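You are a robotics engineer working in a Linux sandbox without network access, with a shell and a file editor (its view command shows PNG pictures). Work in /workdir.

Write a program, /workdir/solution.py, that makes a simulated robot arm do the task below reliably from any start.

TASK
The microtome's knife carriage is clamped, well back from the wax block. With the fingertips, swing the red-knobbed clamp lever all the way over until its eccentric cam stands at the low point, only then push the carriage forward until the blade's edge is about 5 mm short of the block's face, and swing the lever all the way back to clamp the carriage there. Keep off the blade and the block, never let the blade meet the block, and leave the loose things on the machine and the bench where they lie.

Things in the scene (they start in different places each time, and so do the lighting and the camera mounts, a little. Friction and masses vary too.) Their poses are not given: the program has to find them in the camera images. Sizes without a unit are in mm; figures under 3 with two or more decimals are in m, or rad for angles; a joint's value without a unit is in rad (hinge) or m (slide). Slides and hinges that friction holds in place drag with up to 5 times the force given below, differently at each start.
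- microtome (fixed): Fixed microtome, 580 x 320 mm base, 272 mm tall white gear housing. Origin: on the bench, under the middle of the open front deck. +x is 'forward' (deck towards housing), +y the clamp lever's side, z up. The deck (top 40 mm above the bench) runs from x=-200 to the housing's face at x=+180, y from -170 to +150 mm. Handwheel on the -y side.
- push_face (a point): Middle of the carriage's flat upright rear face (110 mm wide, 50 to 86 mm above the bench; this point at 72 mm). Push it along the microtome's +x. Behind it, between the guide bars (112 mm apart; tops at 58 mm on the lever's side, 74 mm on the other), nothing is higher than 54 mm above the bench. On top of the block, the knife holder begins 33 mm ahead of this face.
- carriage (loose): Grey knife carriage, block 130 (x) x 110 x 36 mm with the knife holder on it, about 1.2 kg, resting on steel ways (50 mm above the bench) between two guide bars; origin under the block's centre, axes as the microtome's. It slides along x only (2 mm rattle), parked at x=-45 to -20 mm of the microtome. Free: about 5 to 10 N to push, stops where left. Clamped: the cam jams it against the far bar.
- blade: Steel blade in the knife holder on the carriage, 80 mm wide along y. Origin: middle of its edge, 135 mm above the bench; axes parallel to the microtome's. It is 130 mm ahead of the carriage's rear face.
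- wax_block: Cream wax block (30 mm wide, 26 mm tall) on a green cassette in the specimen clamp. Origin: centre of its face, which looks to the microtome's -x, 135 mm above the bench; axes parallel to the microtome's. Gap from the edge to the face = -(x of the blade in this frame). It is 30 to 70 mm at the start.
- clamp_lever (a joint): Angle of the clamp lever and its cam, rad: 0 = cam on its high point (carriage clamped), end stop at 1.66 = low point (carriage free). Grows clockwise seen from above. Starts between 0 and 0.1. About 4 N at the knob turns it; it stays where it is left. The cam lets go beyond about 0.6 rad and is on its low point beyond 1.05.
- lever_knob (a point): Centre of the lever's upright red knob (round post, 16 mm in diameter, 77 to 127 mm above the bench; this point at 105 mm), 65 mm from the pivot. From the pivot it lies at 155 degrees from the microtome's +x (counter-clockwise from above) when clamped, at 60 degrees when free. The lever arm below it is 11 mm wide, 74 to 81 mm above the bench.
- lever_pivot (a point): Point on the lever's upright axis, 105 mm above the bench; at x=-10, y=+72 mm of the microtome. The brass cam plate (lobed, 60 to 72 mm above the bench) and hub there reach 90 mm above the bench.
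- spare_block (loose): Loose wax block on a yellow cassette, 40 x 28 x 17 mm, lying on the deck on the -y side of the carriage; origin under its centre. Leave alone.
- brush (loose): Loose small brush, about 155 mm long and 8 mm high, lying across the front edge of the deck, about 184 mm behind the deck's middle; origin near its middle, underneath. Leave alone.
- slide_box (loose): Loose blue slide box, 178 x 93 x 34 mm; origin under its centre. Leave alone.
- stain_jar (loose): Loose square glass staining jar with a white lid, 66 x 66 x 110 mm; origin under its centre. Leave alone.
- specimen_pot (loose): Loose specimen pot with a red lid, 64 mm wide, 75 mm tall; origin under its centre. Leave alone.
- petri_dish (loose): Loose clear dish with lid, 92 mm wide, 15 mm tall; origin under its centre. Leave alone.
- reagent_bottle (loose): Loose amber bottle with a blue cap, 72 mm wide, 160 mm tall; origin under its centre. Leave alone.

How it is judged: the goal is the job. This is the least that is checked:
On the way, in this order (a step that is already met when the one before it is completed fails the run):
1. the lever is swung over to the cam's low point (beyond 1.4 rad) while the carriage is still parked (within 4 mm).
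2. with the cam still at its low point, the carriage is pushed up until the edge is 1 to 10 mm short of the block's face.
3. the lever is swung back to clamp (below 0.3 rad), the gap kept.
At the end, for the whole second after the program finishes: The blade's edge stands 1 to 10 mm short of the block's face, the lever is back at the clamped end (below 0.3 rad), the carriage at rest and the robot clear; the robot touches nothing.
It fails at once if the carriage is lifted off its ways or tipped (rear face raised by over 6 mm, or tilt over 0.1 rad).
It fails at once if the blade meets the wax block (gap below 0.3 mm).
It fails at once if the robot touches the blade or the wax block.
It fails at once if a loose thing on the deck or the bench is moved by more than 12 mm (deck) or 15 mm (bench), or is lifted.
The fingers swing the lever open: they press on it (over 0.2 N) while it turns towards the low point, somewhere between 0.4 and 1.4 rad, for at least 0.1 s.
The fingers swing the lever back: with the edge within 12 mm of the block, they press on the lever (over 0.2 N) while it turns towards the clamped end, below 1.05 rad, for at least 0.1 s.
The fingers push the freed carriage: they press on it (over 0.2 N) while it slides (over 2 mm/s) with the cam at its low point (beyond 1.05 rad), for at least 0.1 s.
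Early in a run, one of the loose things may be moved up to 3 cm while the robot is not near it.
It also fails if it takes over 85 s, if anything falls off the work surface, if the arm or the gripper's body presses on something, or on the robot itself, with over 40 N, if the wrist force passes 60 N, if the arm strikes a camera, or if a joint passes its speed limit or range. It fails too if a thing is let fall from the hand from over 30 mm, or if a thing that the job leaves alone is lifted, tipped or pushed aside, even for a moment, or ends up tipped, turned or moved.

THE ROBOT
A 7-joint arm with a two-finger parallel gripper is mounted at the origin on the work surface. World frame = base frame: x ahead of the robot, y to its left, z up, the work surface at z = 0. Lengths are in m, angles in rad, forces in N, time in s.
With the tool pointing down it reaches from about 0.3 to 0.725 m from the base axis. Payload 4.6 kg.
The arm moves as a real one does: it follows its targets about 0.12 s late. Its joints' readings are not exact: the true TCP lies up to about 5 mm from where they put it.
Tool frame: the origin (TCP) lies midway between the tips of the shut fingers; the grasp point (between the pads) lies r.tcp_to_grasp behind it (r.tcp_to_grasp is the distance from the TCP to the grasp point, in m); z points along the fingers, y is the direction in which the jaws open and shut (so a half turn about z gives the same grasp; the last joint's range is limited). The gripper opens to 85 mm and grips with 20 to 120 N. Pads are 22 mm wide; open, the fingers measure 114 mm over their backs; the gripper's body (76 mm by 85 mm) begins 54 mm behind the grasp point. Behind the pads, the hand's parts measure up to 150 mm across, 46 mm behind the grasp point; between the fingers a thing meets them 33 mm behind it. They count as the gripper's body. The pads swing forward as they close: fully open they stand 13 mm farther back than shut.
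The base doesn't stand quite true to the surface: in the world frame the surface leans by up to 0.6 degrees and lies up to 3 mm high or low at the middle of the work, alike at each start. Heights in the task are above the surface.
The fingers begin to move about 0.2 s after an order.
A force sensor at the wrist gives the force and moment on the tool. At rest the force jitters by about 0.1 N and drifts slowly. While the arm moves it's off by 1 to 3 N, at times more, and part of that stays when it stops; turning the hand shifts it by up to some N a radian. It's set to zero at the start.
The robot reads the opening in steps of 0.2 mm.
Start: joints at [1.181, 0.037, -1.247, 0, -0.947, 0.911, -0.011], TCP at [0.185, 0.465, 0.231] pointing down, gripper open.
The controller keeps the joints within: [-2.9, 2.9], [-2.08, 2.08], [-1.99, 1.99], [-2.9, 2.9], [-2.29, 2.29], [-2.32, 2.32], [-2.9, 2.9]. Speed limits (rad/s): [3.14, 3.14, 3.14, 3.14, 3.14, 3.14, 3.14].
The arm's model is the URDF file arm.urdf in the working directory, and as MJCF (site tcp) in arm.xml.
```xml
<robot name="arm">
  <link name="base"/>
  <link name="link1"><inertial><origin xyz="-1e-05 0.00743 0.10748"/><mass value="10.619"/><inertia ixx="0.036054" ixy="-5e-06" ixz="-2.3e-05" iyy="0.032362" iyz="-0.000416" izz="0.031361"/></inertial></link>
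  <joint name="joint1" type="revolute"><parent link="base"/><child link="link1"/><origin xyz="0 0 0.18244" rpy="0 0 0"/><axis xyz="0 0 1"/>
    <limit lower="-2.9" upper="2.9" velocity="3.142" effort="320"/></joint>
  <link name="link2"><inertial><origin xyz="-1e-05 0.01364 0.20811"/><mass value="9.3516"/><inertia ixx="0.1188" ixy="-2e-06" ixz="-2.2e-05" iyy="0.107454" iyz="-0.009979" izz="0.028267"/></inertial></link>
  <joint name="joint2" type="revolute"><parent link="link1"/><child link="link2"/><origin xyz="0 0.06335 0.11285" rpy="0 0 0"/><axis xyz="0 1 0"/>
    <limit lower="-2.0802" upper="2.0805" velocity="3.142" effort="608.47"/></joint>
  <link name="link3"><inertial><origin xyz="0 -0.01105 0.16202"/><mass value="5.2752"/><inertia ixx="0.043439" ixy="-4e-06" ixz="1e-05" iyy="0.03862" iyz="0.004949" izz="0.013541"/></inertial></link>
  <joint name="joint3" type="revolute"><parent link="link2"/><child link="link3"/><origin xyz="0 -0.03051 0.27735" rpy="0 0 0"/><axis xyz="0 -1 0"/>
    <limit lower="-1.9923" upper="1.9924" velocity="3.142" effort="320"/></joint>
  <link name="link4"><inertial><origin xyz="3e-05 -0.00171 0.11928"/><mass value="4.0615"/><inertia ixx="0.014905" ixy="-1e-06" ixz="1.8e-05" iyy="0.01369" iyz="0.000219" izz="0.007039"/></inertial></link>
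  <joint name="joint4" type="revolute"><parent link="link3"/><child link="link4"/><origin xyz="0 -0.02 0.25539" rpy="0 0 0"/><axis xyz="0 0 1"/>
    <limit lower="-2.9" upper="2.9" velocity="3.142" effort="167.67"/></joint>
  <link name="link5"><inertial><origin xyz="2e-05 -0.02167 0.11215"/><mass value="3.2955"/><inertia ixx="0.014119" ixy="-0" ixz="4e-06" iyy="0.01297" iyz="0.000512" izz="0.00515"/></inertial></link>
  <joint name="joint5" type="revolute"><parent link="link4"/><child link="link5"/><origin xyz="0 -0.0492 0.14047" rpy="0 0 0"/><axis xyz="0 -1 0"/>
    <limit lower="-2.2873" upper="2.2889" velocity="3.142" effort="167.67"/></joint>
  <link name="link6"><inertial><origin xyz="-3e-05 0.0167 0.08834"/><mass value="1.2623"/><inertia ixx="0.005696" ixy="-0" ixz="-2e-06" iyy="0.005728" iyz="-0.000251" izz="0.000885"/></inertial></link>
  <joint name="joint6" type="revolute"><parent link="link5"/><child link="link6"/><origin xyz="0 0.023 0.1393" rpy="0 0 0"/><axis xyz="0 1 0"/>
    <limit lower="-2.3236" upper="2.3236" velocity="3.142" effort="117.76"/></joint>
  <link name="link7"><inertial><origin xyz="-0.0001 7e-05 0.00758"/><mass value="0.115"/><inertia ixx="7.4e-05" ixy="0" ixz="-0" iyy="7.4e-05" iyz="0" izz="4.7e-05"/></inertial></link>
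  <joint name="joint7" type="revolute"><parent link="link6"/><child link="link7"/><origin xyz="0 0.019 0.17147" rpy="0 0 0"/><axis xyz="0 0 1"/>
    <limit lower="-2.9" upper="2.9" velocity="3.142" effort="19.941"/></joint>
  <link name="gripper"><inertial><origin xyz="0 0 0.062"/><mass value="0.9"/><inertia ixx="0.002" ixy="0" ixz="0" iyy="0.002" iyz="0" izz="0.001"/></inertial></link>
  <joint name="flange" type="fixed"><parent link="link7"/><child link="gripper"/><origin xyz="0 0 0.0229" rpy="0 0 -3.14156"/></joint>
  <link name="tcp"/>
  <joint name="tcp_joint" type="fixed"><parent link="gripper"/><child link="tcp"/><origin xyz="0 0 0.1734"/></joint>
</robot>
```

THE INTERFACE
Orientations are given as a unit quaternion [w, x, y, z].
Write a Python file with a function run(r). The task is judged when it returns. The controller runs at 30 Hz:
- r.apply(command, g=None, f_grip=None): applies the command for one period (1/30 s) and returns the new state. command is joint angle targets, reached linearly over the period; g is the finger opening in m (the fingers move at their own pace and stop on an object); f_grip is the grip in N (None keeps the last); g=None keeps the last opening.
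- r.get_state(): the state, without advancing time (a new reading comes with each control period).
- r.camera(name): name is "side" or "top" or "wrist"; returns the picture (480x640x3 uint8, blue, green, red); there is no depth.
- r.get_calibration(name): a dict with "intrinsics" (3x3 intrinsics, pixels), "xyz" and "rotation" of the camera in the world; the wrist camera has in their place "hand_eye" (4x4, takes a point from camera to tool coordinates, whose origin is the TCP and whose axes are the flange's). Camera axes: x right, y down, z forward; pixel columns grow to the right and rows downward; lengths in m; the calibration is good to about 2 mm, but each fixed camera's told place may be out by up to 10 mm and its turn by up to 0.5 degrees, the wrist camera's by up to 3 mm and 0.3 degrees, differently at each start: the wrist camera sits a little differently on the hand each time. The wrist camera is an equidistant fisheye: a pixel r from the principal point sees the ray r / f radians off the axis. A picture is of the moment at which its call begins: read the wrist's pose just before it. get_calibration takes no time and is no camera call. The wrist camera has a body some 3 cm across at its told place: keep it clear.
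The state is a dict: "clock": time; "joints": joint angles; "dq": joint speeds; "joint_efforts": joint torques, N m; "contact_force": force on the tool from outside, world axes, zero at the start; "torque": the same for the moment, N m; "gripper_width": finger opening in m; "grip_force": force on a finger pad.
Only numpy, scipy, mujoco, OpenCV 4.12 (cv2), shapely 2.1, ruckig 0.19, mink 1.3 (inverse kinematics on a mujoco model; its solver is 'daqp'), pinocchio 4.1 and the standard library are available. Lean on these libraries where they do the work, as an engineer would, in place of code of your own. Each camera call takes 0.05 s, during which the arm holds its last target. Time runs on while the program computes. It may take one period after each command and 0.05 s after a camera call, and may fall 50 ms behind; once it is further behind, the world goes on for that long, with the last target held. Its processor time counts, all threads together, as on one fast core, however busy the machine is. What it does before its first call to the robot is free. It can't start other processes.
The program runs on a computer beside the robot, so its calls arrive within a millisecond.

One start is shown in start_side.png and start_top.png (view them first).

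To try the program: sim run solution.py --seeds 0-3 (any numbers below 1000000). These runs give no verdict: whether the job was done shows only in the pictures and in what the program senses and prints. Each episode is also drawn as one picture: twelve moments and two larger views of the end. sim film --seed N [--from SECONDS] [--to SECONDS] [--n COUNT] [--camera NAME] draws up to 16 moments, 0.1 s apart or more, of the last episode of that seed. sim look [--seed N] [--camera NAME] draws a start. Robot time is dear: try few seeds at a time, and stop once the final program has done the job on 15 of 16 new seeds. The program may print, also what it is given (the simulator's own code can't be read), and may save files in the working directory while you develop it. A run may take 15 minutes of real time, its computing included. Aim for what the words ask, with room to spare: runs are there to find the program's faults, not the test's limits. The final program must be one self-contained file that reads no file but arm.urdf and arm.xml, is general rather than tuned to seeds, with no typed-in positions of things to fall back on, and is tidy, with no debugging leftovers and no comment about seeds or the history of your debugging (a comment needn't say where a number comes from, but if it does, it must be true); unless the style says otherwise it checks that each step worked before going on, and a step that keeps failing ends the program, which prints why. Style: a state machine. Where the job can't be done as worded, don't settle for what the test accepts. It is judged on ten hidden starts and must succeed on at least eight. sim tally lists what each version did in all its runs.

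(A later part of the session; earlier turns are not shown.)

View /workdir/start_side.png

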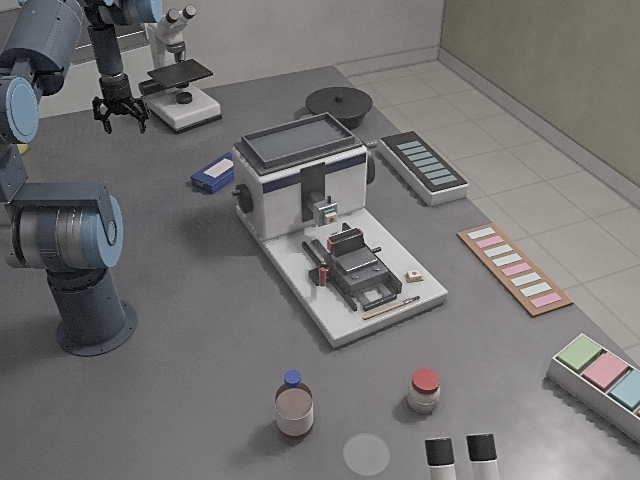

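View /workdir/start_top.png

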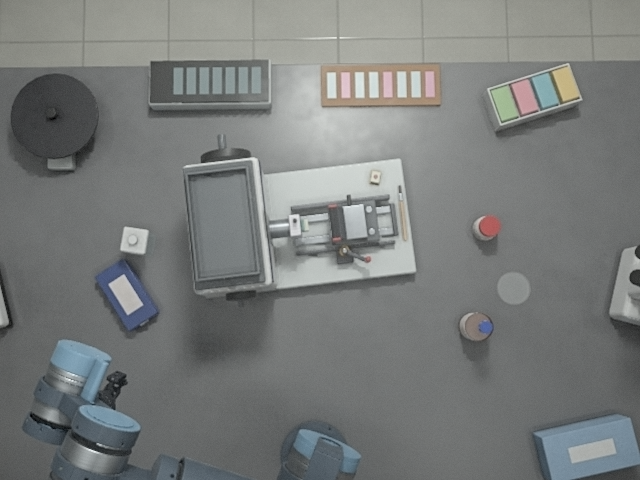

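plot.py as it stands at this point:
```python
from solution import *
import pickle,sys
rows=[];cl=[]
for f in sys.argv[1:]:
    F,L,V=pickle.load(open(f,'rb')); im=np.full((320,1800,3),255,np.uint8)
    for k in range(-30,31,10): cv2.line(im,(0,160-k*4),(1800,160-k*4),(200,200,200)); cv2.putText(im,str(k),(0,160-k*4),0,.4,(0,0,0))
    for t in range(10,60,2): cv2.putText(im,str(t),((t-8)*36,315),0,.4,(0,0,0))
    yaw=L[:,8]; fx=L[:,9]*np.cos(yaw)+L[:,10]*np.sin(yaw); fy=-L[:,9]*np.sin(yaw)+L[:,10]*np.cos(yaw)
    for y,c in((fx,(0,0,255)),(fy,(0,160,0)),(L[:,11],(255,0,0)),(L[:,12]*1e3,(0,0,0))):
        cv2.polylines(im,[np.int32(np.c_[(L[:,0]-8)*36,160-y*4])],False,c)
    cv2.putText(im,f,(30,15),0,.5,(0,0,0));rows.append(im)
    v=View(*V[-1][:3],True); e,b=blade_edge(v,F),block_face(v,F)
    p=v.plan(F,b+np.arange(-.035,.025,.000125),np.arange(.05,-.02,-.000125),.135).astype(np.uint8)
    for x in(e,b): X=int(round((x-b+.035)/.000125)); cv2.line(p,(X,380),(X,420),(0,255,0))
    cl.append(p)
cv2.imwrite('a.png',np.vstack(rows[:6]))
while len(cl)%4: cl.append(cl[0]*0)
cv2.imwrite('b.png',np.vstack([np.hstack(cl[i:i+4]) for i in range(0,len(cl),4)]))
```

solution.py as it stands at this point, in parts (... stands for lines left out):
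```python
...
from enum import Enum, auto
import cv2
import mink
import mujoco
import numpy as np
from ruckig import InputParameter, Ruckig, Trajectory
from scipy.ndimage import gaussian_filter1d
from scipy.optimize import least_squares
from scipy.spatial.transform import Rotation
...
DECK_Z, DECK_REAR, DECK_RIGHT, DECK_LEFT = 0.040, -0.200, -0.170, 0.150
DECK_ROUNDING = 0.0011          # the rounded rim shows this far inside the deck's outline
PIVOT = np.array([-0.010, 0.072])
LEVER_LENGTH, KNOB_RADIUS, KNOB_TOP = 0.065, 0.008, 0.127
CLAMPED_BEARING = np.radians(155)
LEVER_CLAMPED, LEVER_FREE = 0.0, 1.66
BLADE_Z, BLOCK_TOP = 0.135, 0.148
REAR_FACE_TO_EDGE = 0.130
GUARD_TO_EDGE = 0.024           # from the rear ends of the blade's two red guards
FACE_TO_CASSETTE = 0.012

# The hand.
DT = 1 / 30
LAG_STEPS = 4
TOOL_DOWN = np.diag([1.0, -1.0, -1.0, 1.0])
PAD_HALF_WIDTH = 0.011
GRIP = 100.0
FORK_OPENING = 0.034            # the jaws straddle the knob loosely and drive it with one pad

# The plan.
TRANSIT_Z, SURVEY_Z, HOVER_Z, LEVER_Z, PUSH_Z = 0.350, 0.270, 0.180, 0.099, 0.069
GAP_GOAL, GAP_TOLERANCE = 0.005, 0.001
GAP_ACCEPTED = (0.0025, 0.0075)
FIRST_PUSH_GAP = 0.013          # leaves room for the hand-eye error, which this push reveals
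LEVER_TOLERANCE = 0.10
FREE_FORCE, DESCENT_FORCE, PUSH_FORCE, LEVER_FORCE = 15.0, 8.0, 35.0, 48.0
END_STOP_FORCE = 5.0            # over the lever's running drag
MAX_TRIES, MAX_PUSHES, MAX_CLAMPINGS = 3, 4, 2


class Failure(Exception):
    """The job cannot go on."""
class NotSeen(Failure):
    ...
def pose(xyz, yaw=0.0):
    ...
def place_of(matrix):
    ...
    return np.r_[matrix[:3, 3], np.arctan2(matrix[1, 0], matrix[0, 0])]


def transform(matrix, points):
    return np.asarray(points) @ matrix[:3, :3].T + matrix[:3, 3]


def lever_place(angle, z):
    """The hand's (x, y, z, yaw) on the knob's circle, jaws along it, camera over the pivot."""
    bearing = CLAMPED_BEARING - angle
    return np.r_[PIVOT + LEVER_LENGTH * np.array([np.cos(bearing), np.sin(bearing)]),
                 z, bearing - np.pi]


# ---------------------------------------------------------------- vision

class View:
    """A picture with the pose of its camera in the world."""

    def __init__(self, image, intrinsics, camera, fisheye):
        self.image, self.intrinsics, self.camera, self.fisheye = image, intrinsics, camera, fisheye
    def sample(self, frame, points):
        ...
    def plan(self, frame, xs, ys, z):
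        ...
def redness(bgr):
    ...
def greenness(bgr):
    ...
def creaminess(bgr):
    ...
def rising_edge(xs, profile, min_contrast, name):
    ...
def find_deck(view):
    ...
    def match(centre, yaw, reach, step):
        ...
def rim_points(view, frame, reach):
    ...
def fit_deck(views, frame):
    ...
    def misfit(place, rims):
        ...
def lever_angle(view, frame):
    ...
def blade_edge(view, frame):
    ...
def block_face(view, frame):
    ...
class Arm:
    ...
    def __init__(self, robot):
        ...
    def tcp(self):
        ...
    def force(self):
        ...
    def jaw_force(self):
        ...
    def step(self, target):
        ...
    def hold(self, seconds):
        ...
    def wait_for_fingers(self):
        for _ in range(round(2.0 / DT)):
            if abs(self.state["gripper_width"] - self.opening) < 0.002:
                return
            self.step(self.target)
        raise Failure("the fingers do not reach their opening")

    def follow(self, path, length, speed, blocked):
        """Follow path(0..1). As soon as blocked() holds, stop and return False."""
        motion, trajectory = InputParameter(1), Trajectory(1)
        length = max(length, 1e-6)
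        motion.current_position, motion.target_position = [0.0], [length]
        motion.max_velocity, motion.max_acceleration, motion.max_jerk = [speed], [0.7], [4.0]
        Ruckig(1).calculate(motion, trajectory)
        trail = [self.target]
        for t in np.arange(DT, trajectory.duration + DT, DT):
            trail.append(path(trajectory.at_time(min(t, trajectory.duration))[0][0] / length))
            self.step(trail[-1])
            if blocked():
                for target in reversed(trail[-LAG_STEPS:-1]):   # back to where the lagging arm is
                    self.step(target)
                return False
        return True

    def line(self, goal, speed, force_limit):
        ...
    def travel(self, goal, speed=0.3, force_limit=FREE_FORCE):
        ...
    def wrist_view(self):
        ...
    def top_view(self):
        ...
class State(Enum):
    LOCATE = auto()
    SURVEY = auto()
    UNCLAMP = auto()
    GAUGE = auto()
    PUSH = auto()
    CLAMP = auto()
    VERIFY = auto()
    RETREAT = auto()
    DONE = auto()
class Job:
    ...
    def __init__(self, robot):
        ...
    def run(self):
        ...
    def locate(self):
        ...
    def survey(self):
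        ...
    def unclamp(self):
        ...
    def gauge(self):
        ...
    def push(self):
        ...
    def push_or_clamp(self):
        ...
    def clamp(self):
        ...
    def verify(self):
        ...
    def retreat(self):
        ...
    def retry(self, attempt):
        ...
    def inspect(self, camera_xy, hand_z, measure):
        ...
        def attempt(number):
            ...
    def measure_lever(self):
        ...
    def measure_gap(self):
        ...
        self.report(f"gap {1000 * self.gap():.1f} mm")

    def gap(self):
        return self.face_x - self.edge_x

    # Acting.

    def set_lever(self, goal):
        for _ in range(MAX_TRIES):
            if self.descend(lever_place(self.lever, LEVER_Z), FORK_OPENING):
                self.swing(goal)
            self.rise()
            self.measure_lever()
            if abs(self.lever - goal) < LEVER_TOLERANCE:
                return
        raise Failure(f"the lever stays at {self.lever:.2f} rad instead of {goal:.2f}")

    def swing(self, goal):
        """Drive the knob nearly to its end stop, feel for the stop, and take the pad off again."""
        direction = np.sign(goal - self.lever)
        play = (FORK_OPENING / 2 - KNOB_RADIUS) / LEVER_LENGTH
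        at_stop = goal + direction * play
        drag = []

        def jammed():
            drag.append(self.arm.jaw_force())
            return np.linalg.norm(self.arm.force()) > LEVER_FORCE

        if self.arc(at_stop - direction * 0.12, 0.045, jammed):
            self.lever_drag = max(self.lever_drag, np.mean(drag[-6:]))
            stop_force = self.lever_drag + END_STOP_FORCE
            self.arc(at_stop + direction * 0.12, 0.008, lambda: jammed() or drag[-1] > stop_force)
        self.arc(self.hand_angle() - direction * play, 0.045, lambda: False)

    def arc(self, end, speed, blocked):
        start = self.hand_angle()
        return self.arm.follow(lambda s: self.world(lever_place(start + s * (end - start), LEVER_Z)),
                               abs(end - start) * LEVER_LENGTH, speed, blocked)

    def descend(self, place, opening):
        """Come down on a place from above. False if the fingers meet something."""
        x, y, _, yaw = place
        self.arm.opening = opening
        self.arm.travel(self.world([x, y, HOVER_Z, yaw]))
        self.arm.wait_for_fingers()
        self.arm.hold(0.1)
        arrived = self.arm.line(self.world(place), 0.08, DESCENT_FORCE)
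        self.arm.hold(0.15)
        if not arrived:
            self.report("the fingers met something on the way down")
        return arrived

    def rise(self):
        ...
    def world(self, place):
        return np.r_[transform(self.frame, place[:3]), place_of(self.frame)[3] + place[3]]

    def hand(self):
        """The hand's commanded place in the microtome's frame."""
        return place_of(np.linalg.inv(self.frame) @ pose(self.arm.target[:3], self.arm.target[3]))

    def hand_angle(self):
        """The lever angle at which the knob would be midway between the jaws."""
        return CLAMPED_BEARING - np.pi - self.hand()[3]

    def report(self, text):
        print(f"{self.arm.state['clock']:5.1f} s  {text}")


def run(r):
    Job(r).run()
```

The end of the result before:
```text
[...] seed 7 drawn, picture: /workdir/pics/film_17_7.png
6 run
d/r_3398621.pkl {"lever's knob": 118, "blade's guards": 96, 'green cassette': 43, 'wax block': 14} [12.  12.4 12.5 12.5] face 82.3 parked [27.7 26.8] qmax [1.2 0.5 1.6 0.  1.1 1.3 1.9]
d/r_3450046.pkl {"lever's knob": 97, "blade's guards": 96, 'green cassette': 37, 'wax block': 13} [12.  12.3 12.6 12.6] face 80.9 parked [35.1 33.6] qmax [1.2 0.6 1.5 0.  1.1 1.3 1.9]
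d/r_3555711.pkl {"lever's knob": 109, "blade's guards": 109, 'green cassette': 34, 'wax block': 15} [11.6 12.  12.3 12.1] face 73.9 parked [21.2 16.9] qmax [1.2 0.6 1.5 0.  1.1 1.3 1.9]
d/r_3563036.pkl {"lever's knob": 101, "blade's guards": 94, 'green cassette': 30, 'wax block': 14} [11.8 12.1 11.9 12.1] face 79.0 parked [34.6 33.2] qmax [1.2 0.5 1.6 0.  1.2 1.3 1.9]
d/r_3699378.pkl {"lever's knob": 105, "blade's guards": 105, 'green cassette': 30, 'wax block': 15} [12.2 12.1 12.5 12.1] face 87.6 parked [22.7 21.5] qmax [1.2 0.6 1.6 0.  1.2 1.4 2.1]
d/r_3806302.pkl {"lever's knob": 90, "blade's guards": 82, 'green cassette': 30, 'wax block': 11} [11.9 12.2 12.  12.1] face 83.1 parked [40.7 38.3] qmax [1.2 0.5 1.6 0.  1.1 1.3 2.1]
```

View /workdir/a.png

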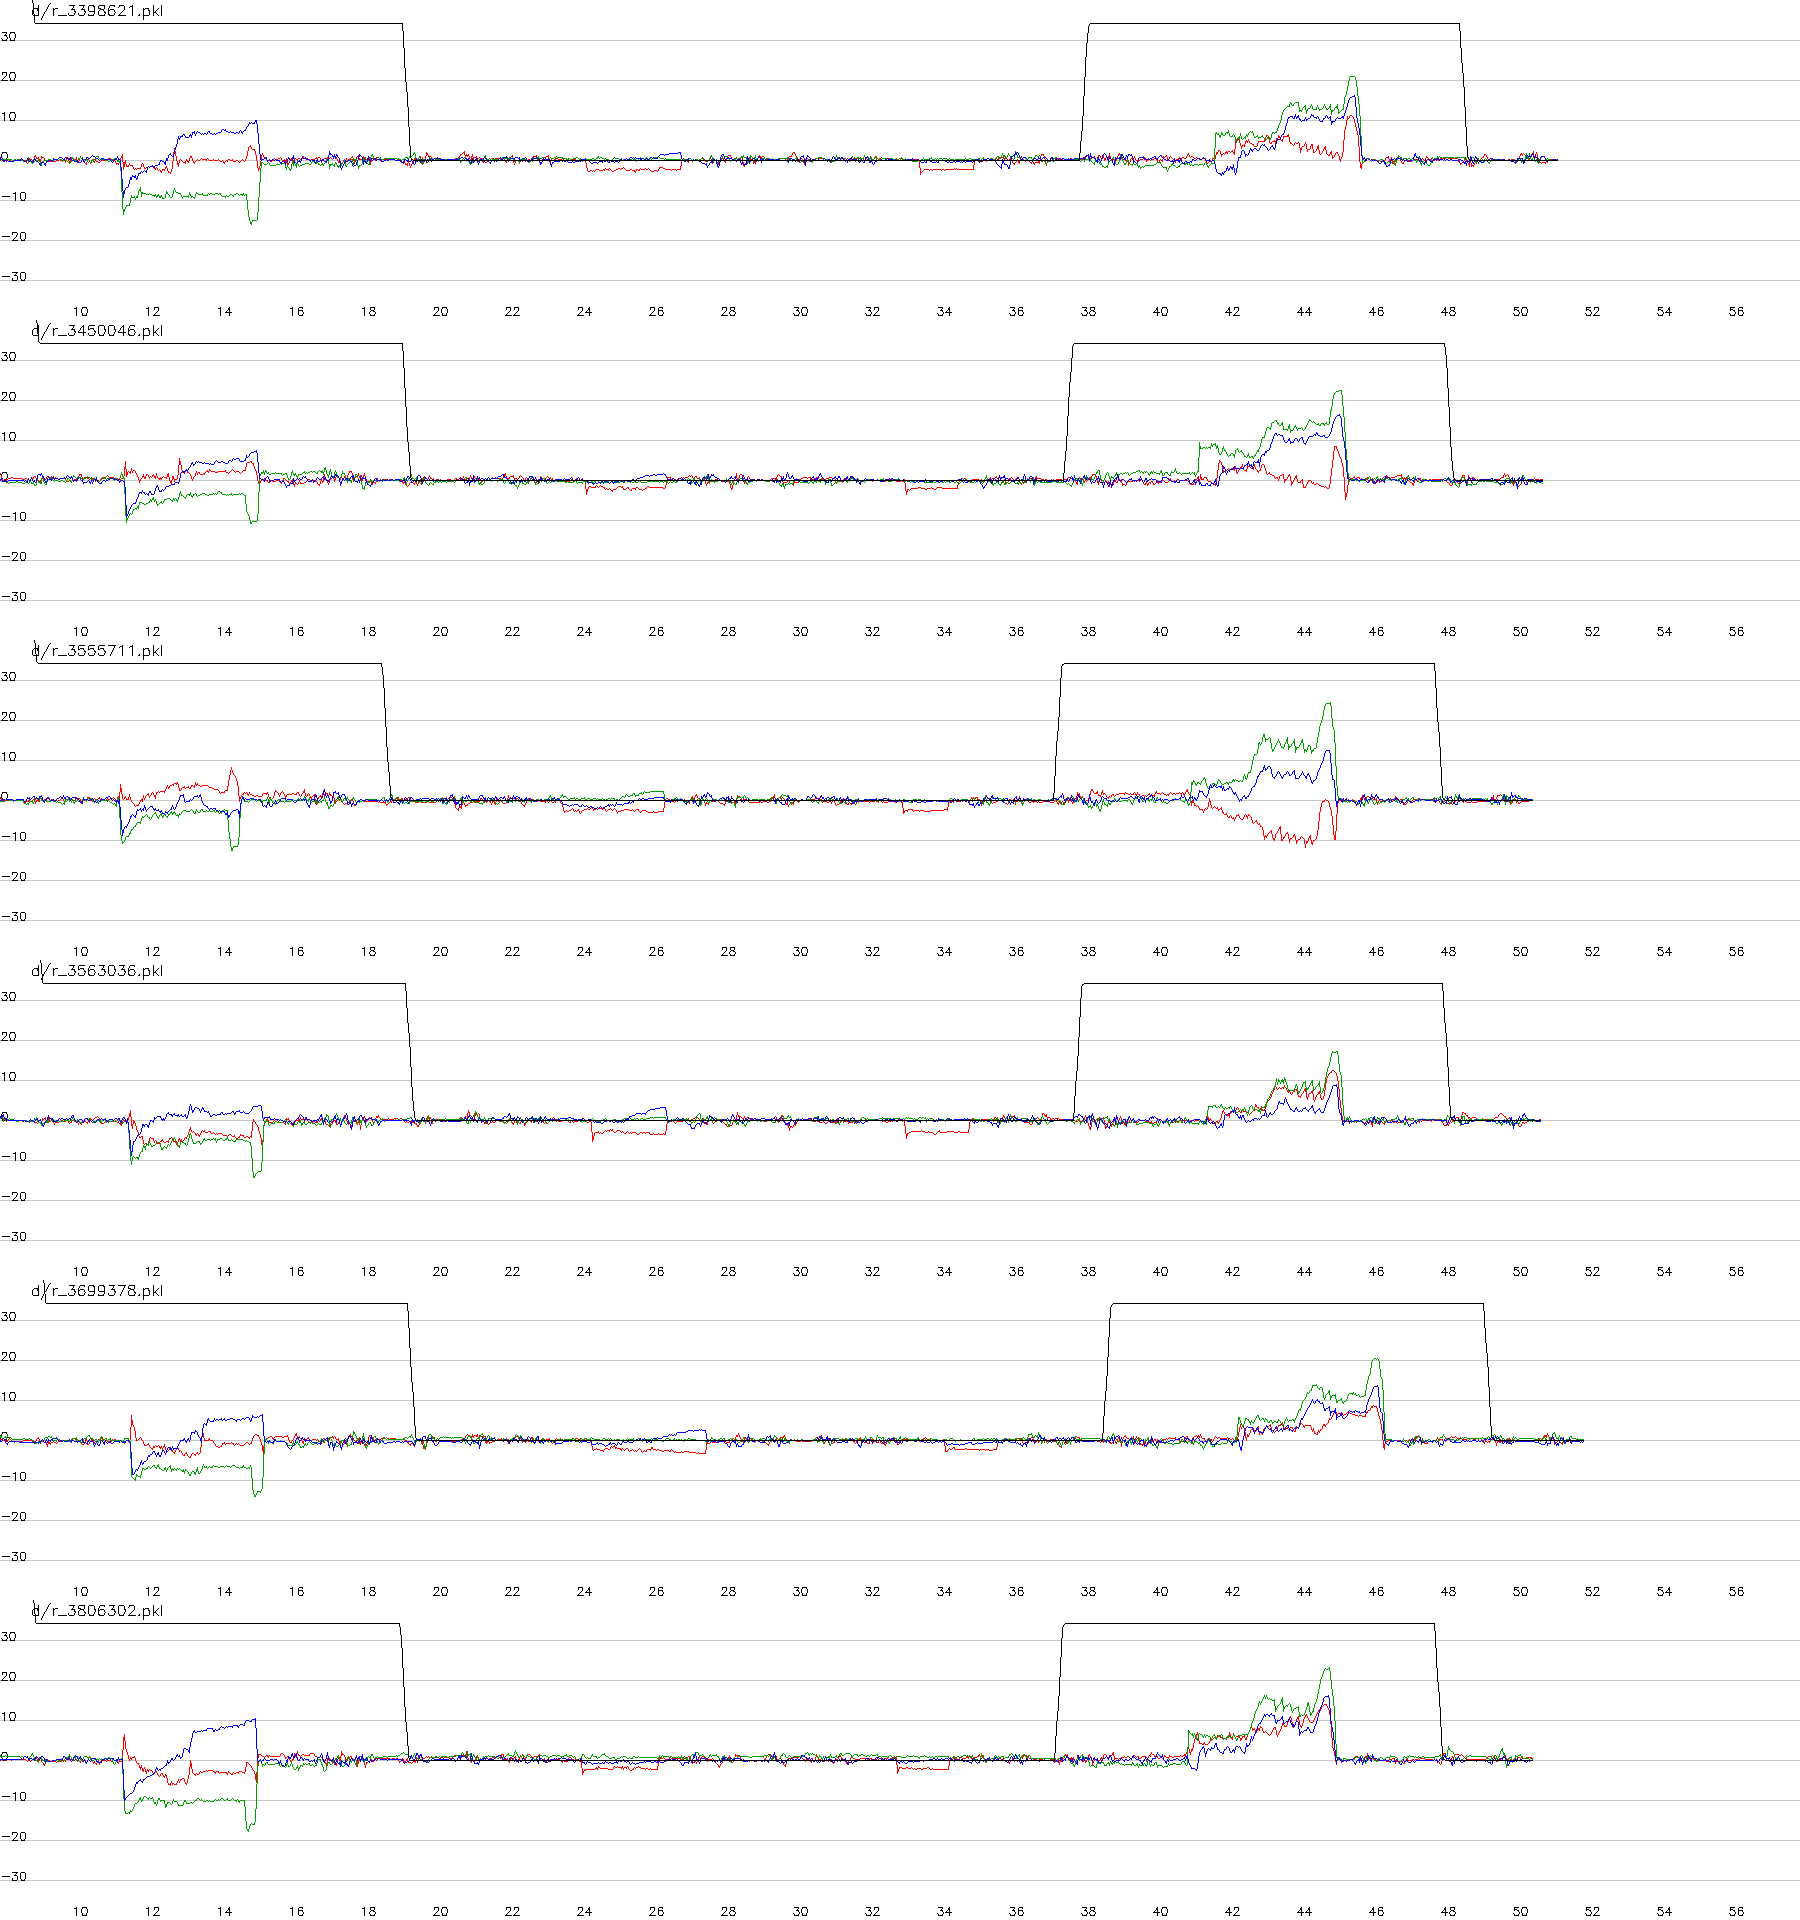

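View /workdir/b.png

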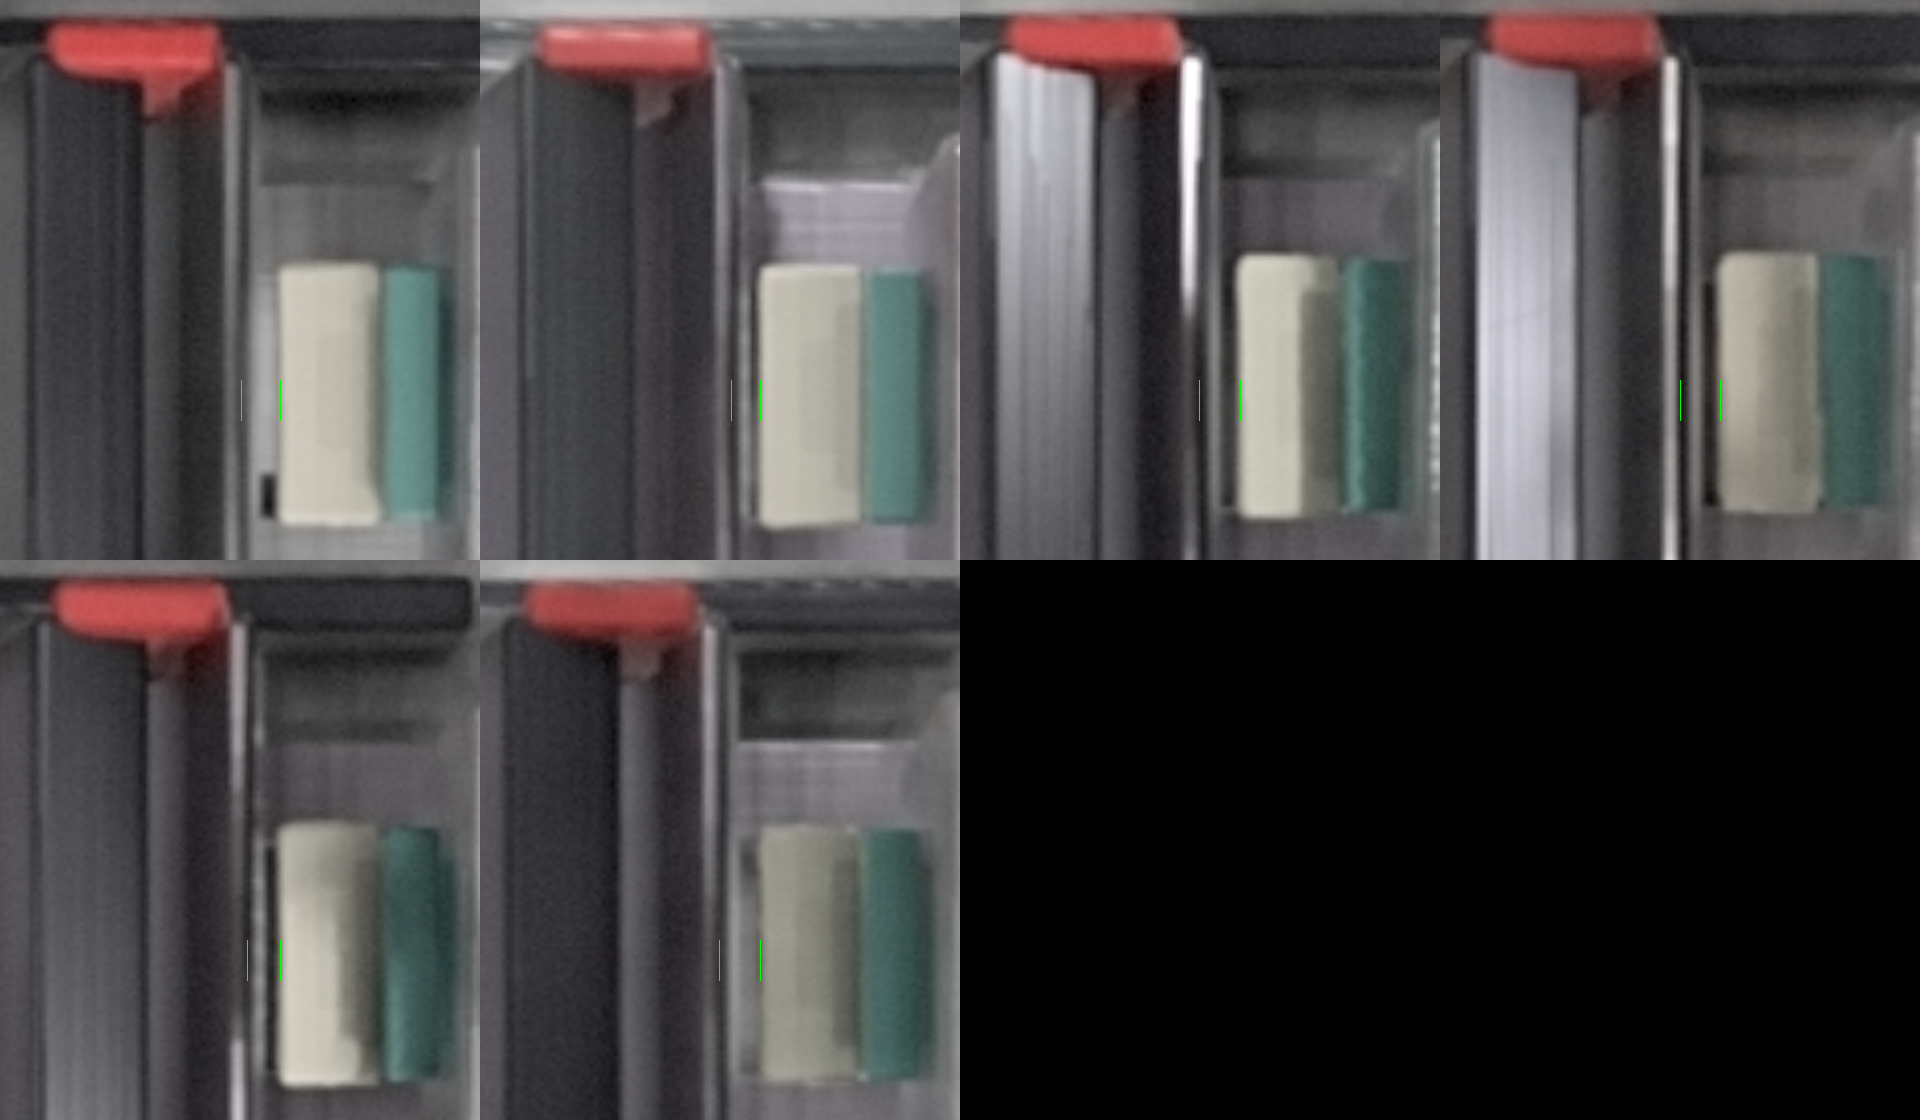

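```bash
cd /workdir; cat > v.py <<'E'
from solution import *
import pickle
R=[]
for f in ('3555711','3806302'):
    F,L,V=pickle.load(open('d/r_%s.pkl'%f,'rb'))
    R.append(np.hstack([View(*V[i][:3],True).plan(F,np.arange(-.12,.04,.00025),np.arange(.11,-.06,-.00025),.086) for i in (2,3,-2)]))
cv2.imwrite('a.png',np.vstack(R))
E
python3 v.py
(sed 's/0.12, 0.045, jammed/0.12, self.v, jammed/' solution.py; cat <<'E'
def run(r):
    j=Job(r); j.locate(); j.survey()
    def e():
        v=j.arm.wrist_view(); return blade_edge(v,j.frame)*1e3
    p=e()
    for v in (.015,.12,.045):
        j.v=v
        for g in (LEVER_FREE,LEVER_CLAMPED):
            j.set_lever(g); n=e(); print('   v',v,'goal',g,'shift %.1f'%(n-p)); p=n
E
) > probe2.py; sim run probe2.py --seeds 5-6
```

View /workdir/a.png

```text
seed 5: stopped at 54.29 s: the program stopped with an error, or used up its computing time (54.29 s, 0.06 s of it while the program computed)
  peaks (forces smoothed over 0.04 s; joint_speed as a share of its limit): {'wrist_N': 30.08, 'joint_speed': 0.52}
  printed:
    Traceback (most recent call last):
      File "/workdir/probe2.py", line 557, in run
        j.set_lever(g); n=e(); print('   v',v,'goal',g,'shift %.1f'%(n-p)); p=n
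        ~~~~~~~~~~~^^^
      File "/workdir/probe2.py", line 488, in set_lever
        raise Failure(f"the lever stays at {self.lever:.2f} rad instead of {goal:.2f}")
    program.Failure: the lever stays at 0.11 rad instead of 0.00
      8.4 s  lever at 0.023 rad
     23.4 s  lever at 1.637 rad
       v 0.015 goal 1.66 shift -5.8
     39.1 s  lever at 0.112 rad
     46.7 s  lever at 0.112 rad
     54.2 s  lever at 0.112 rad
seed 6: ran (82.78 s, 0.06 s of it while the program computed)
  peaks (forces smoothed over 0.04 s; joint_speed as a share of its limit): {'wrist_N': 33.74, 'joint_speed': 0.66}
  printed:
      8.4 s  lever at 0.095 rad
     23.8 s  lever at 1.646 rad
       v 0.015 goal 1.66 shift -3.8
     39.5 s  lever at 0.018 rad
       v 0.015 goal 0.0 shift 0.3
     49.2 s  lever at 1.646 rad
       v 0.12 goal 1.66 shift -1.6
     58.8 s  lever at 0.016 rad
       v 0.12 goal 0.0 shift 0.1
     70.0 s  lever at 1.646 rad
       v 0.045 goal 1.66 shift -3.5
     81.0 s  lever at 0.017 rad
       v 0.045 goal 0.0 shift 0.1
seed 5 drawn, picture: /workdir/pics/film_19_5.png
seed 6 drawn, picture: /workdir/pics/film_19_6.png
2 run
[ WARN:0@0.315] global loadsave.cpp:1063 imwrite_ Unsupported depth image for selected encoder is fallbacked to CV_8U.
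```

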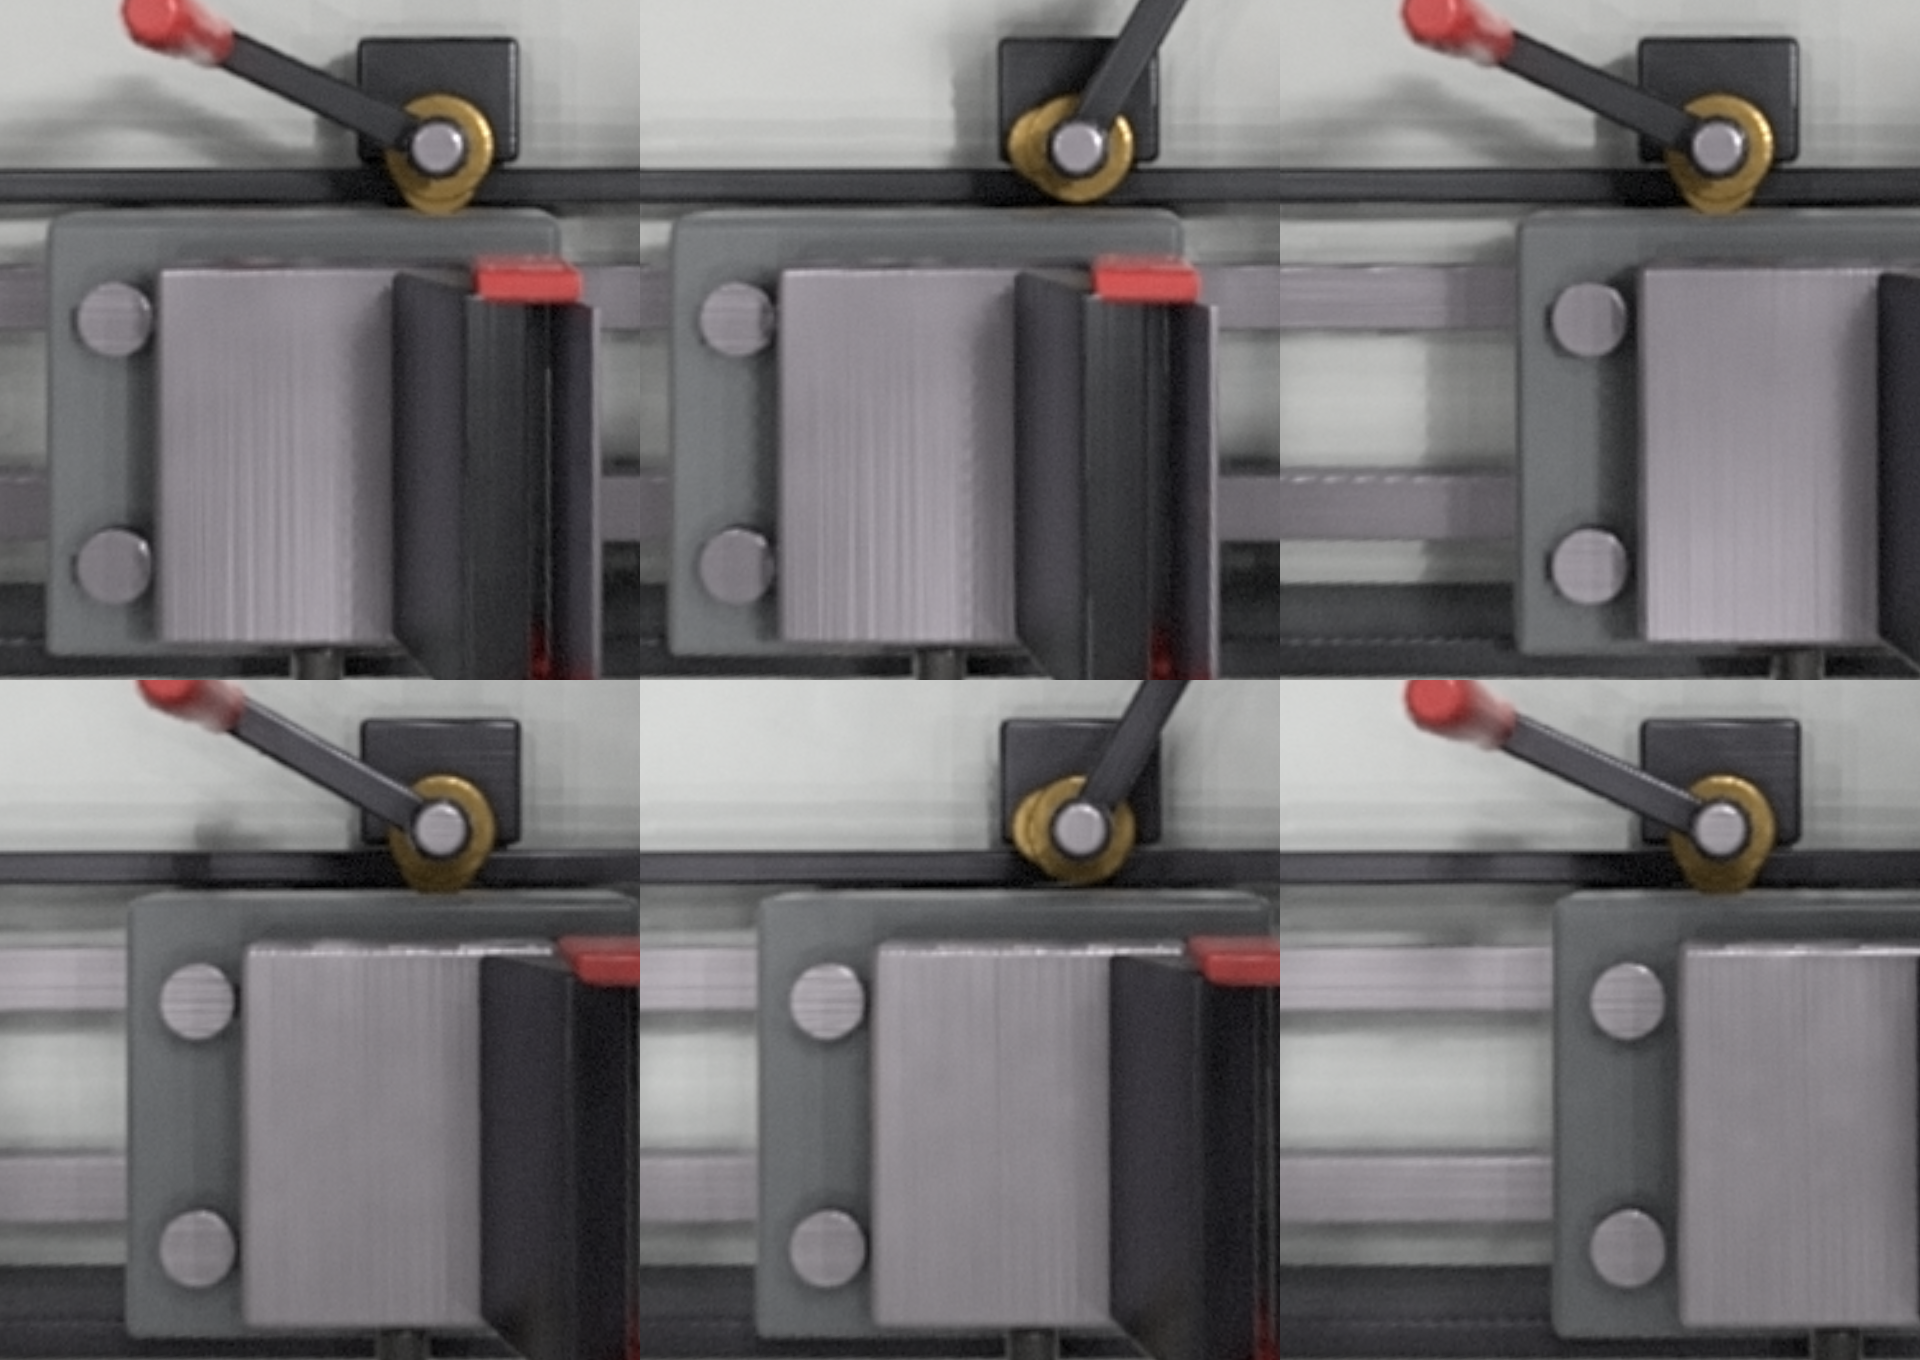

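```bash
cd /workdir; cat > ed.py <<'E'
s=open('solution.py').read()
def rep(a,b):
    global s
    assert s.count(a)==1,a
    s=s.replace(a,b)
def between(a,b,n):
    global s
    s=s[:s.index(a)]+n+s[s.index(b):]
between("def lever_place","# ---------------------------------------------------------------- vision",'''def lever_place(angle, direction):
    """The hand's (x, y, z, yaw) with one pad against the knob, to drive it up (+1) or down (-1).

    The hand turns only half as far as the lever, which keeps the last joint's speed low.
    """
    bearing = CLAMPED_BEARING - angle
    yaw = CLAMPED_BEARING - np.pi - (angle + FORK_SQUARE_AT) / 2
    knob = PIVOT + LEVER_LENGTH * np.array([np.cos(bearing), np.sin(bearing)])
    lead = direction * (FORK_OPENING / 2 - KNOB_RADIUS) * np.array([np.sin(yaw), -np.cos(yaw)])
    return np.r_[knob + lead, LEVER_Z, yaw]


''')
rep("FORK_OPENING = 0.034            # the jaws straddle the knob loosely and drive it with one pad\n",
"FORK_OPENING = 0.042            # the jaws straddle the knob loosely and drive it with one pad\nFORK_SQUARE_AT = 0.6            # the lever angle at which the pads are parallel to the lever\n")
rep("LEVER_TOLERANCE = 0.10\n","""LEVER_TOLERANCE = 0.07
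LEVER_RUN_UP, STOP_SEARCH = 0.21, 0.10
SWING_SPEED, SWING_ACCELERATION = 0.18, 2.0     # a slow cam rolls the carriage along with it
""")
rep("speed, blocked):\n        \"\"\"Follow","speed, blocked, acceleration=0.7):\n        \"\"\"Follow")
rep("motion.max_velocity, motion.max_acceleration, motion.max_jerk = [speed], [0.7], [4.0]","motion.max_velocity, motion.max_acceleration = [speed], [acceleration]\n        motion.max_jerk = [8 * acceleration]")
between("    def set_lever","    def descend",'''    def set_lever(self, goal):
        direction = 1 if goal == LEVER_FREE else -1
        for attempt in range(1, MAX_TRIES + 1):
            if self.descend(lever_place(self.lever - direction * LEVER_RUN_UP, direction),
                            FORK_OPENING):
                self.swing(goal, direction, attempt * END_STOP_FORCE)
            self.rise()
            self.measure_lever()
            if abs(self.lever - goal) < LEVER_TOLERANCE:
                return
        raise Failure(f"the lever stays at {self.lever:.2f} rad instead of {goal:.2f}")

    def swing(self, goal, direction, stop_force):
        """Drive the knob briskly almost to its end stop, feel for the stop, and draw the pad back."""
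        drag = []

        def jammed():
            drag.append(self.arm.jaw_force())
            return np.linalg.norm(self.arm.force()) > LEVER_FORCE

        def at_stop():
            return jammed() or drag[-1] > self.lever_drag + stop_force

        def arc(end, speed, blocked):
            start = self.pad_angle()
            return self.arm.follow(
                lambda s: self.world(lever_place(start + s * (end - start), direction)),
                abs(end - start) * LEVER_LENGTH, speed, blocked, SWING_ACCELERATION)

        if arc(goal - direction * STOP_SEARCH, SWING_SPEED, jammed):
            self.lever_drag = max(self.lever_drag, np.mean(drag[-4:]))
            arc(goal + direction * STOP_SEARCH, 0.008, at_stop)
        arc(self.pad_angle() - direction * LEVER_RUN_UP, 0.045, lambda: False)

''')
between("    def hand_angle","    def report",'''    def pad_angle(self):
        """The angle for which lever_place gives the hand's present yaw."""
        return 2 * (CLAMPED_BEARING - np.pi - self.hand()[3]) - FORK_SQUARE_AT

''')
open('solution.py','w').write(s)
E
python3 ed.py
(cat solution.py; cat <<'E'
def _r(j):
    global SWING_SPEED
    j.locate(); j.survey()
    def e():
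        v=j.arm.wrist_view(); return blade_edge(v,j.frame)*1e3
    p=e()
    for v in (.18,.12,.24):
        SWING_SPEED=v
        for g in (LEVER_FREE,LEVER_CLAMPED):
            j.set_lever(g); n=e(); print('   v',v,'goal',g,'shift %.1f'%(n-p)); p=n
    j.measure_gap()
Job.run=_r
E
cat tail.py) > probe2.py; sim run probe2.py --seeds 5-6; python3 plot.py d/r_3555711.pkl d/r_3806302.pkl
```

View /workdir/a.png

```text
seed 5: stopped at 10.61 s: the force at the wrist passed 60 N (10.61 s, 0.07 s of it while the program computed)
  peaks (forces smoothed over 0.04 s; joint_speed as a share of its limit): {'wrist_N': 61.56, 'joint_speed': 0.4}
  printed:
      8.1 s  lever at 0.024 rad
seed 6: stopped at 10.70 s: the force at the wrist passed 60 N (10.7 s, 0.05 s of it while the program computed)
  peaks (forces smoothed over 0.04 s; joint_speed as a share of its limit): {'wrist_N': 62.52, 'joint_speed': 0.41}
  printed:
      8.1 s  lever at 0.095 rad
seed 5 drawn, picture: /workdir/pics/film_21_5.png
seed 6 drawn, picture: /workdir/pics/film_21_6.png
2 run
```

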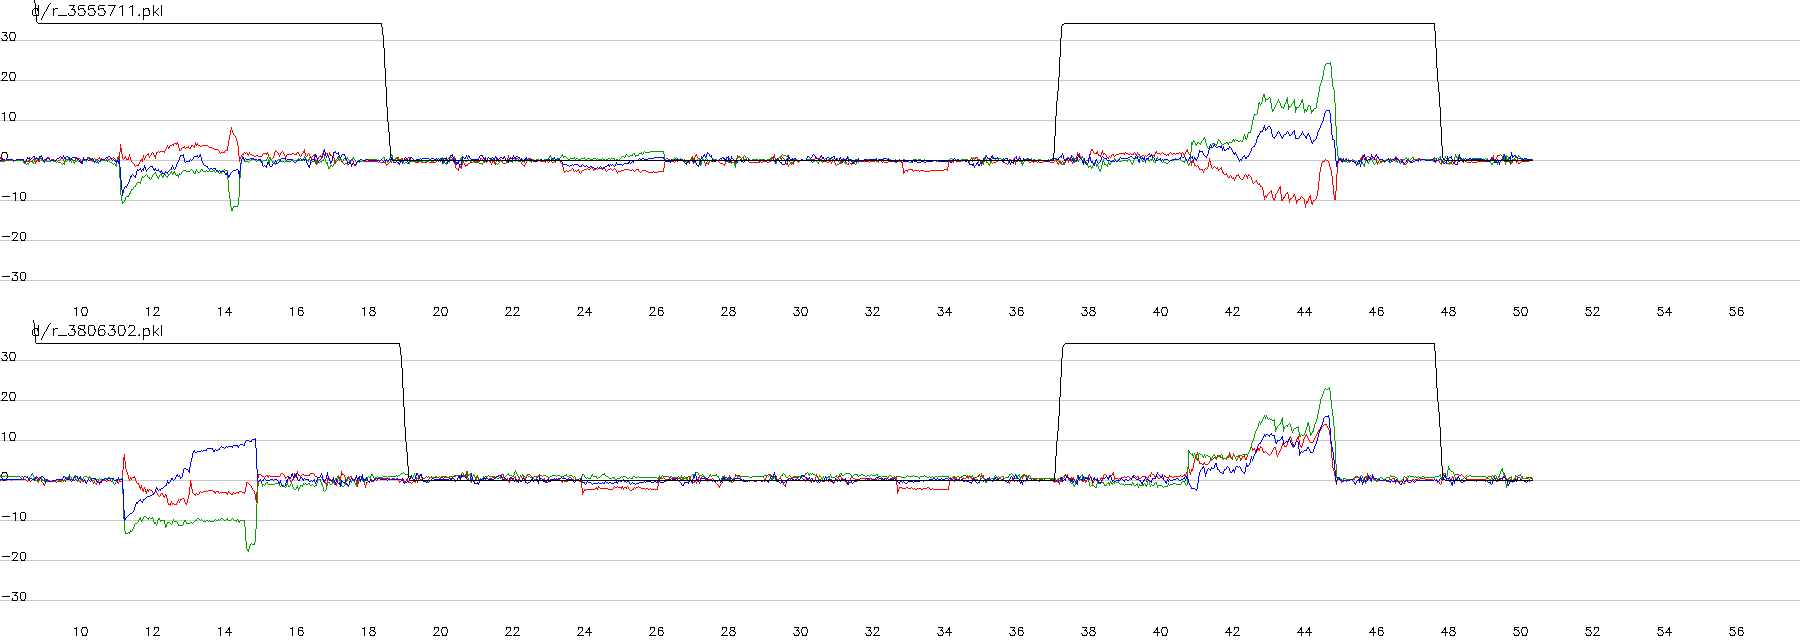

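```bash
cd /workdir; sed -n '/^def _r(j)/,$p' probe2.py > t2.py; cat > ed.py <<'E'
s=open('solution.py').read()
def rep(a,b):
    global s
    assert s.count(a)==1,a
    s=s.replace(a,b)
rep("[np.sin(yaw), -np.cos(yaw)]","[-np.sin(yaw), np.cos(yaw)]")
rep("x, y, _, yaw = place\n","x, y, z, yaw = place\n")
rep('''        self.arm.hold(0.1)
        arrived = self.arm.line(self.world(place), 0.08, DESCENT_FORCE)''','''        self.arm.travel(self.world([x, y, z + CREEP_HEIGHT, yaw]))
        arrived = self.arm.line(self.world(place), 0.025, DESCENT_FORCE)''')
rep("GAP_GOAL, GAP_TOL","CREEP_HEIGHT = 0.038            # the last, slow part of a descent\nGAP_GOAL, GAP_TOL")
open('solution.py','w').write(s)
E
python3 ed.py; python3 -c "
from solution import *
for a,d in((0,1),(1.66,-1),(0,-1),(1.66,1)):
  k=PIVOT+LEVER_LENGTH*np.array([np.cos(CLAMPED_BEARING-a),np.sin(CLAMPED_BEARING-a)])
  for p in (lever_place(a-d*LEVER_RUN_UP,d),lever_place(a,d)): print(a,d,(transform(np.linalg.inv(pose(p[:3],p[3])),[*k,p[2]])*1e3).round(1))
"
```

```text
0 1 [-4.  0.  0.]
0 1 [  0. -13.   0.]
1.66 -1 [-6.9  1.2  0. ]
1.66 -1 [-0. 13.  0.]
0 -1 [ 4. -0.  0.]
0 -1 [ 0. 13.  0.]
1.66 1 [ 6.9 -1.2  0. ]
1.66 1 [  0. -13.   0.]
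```

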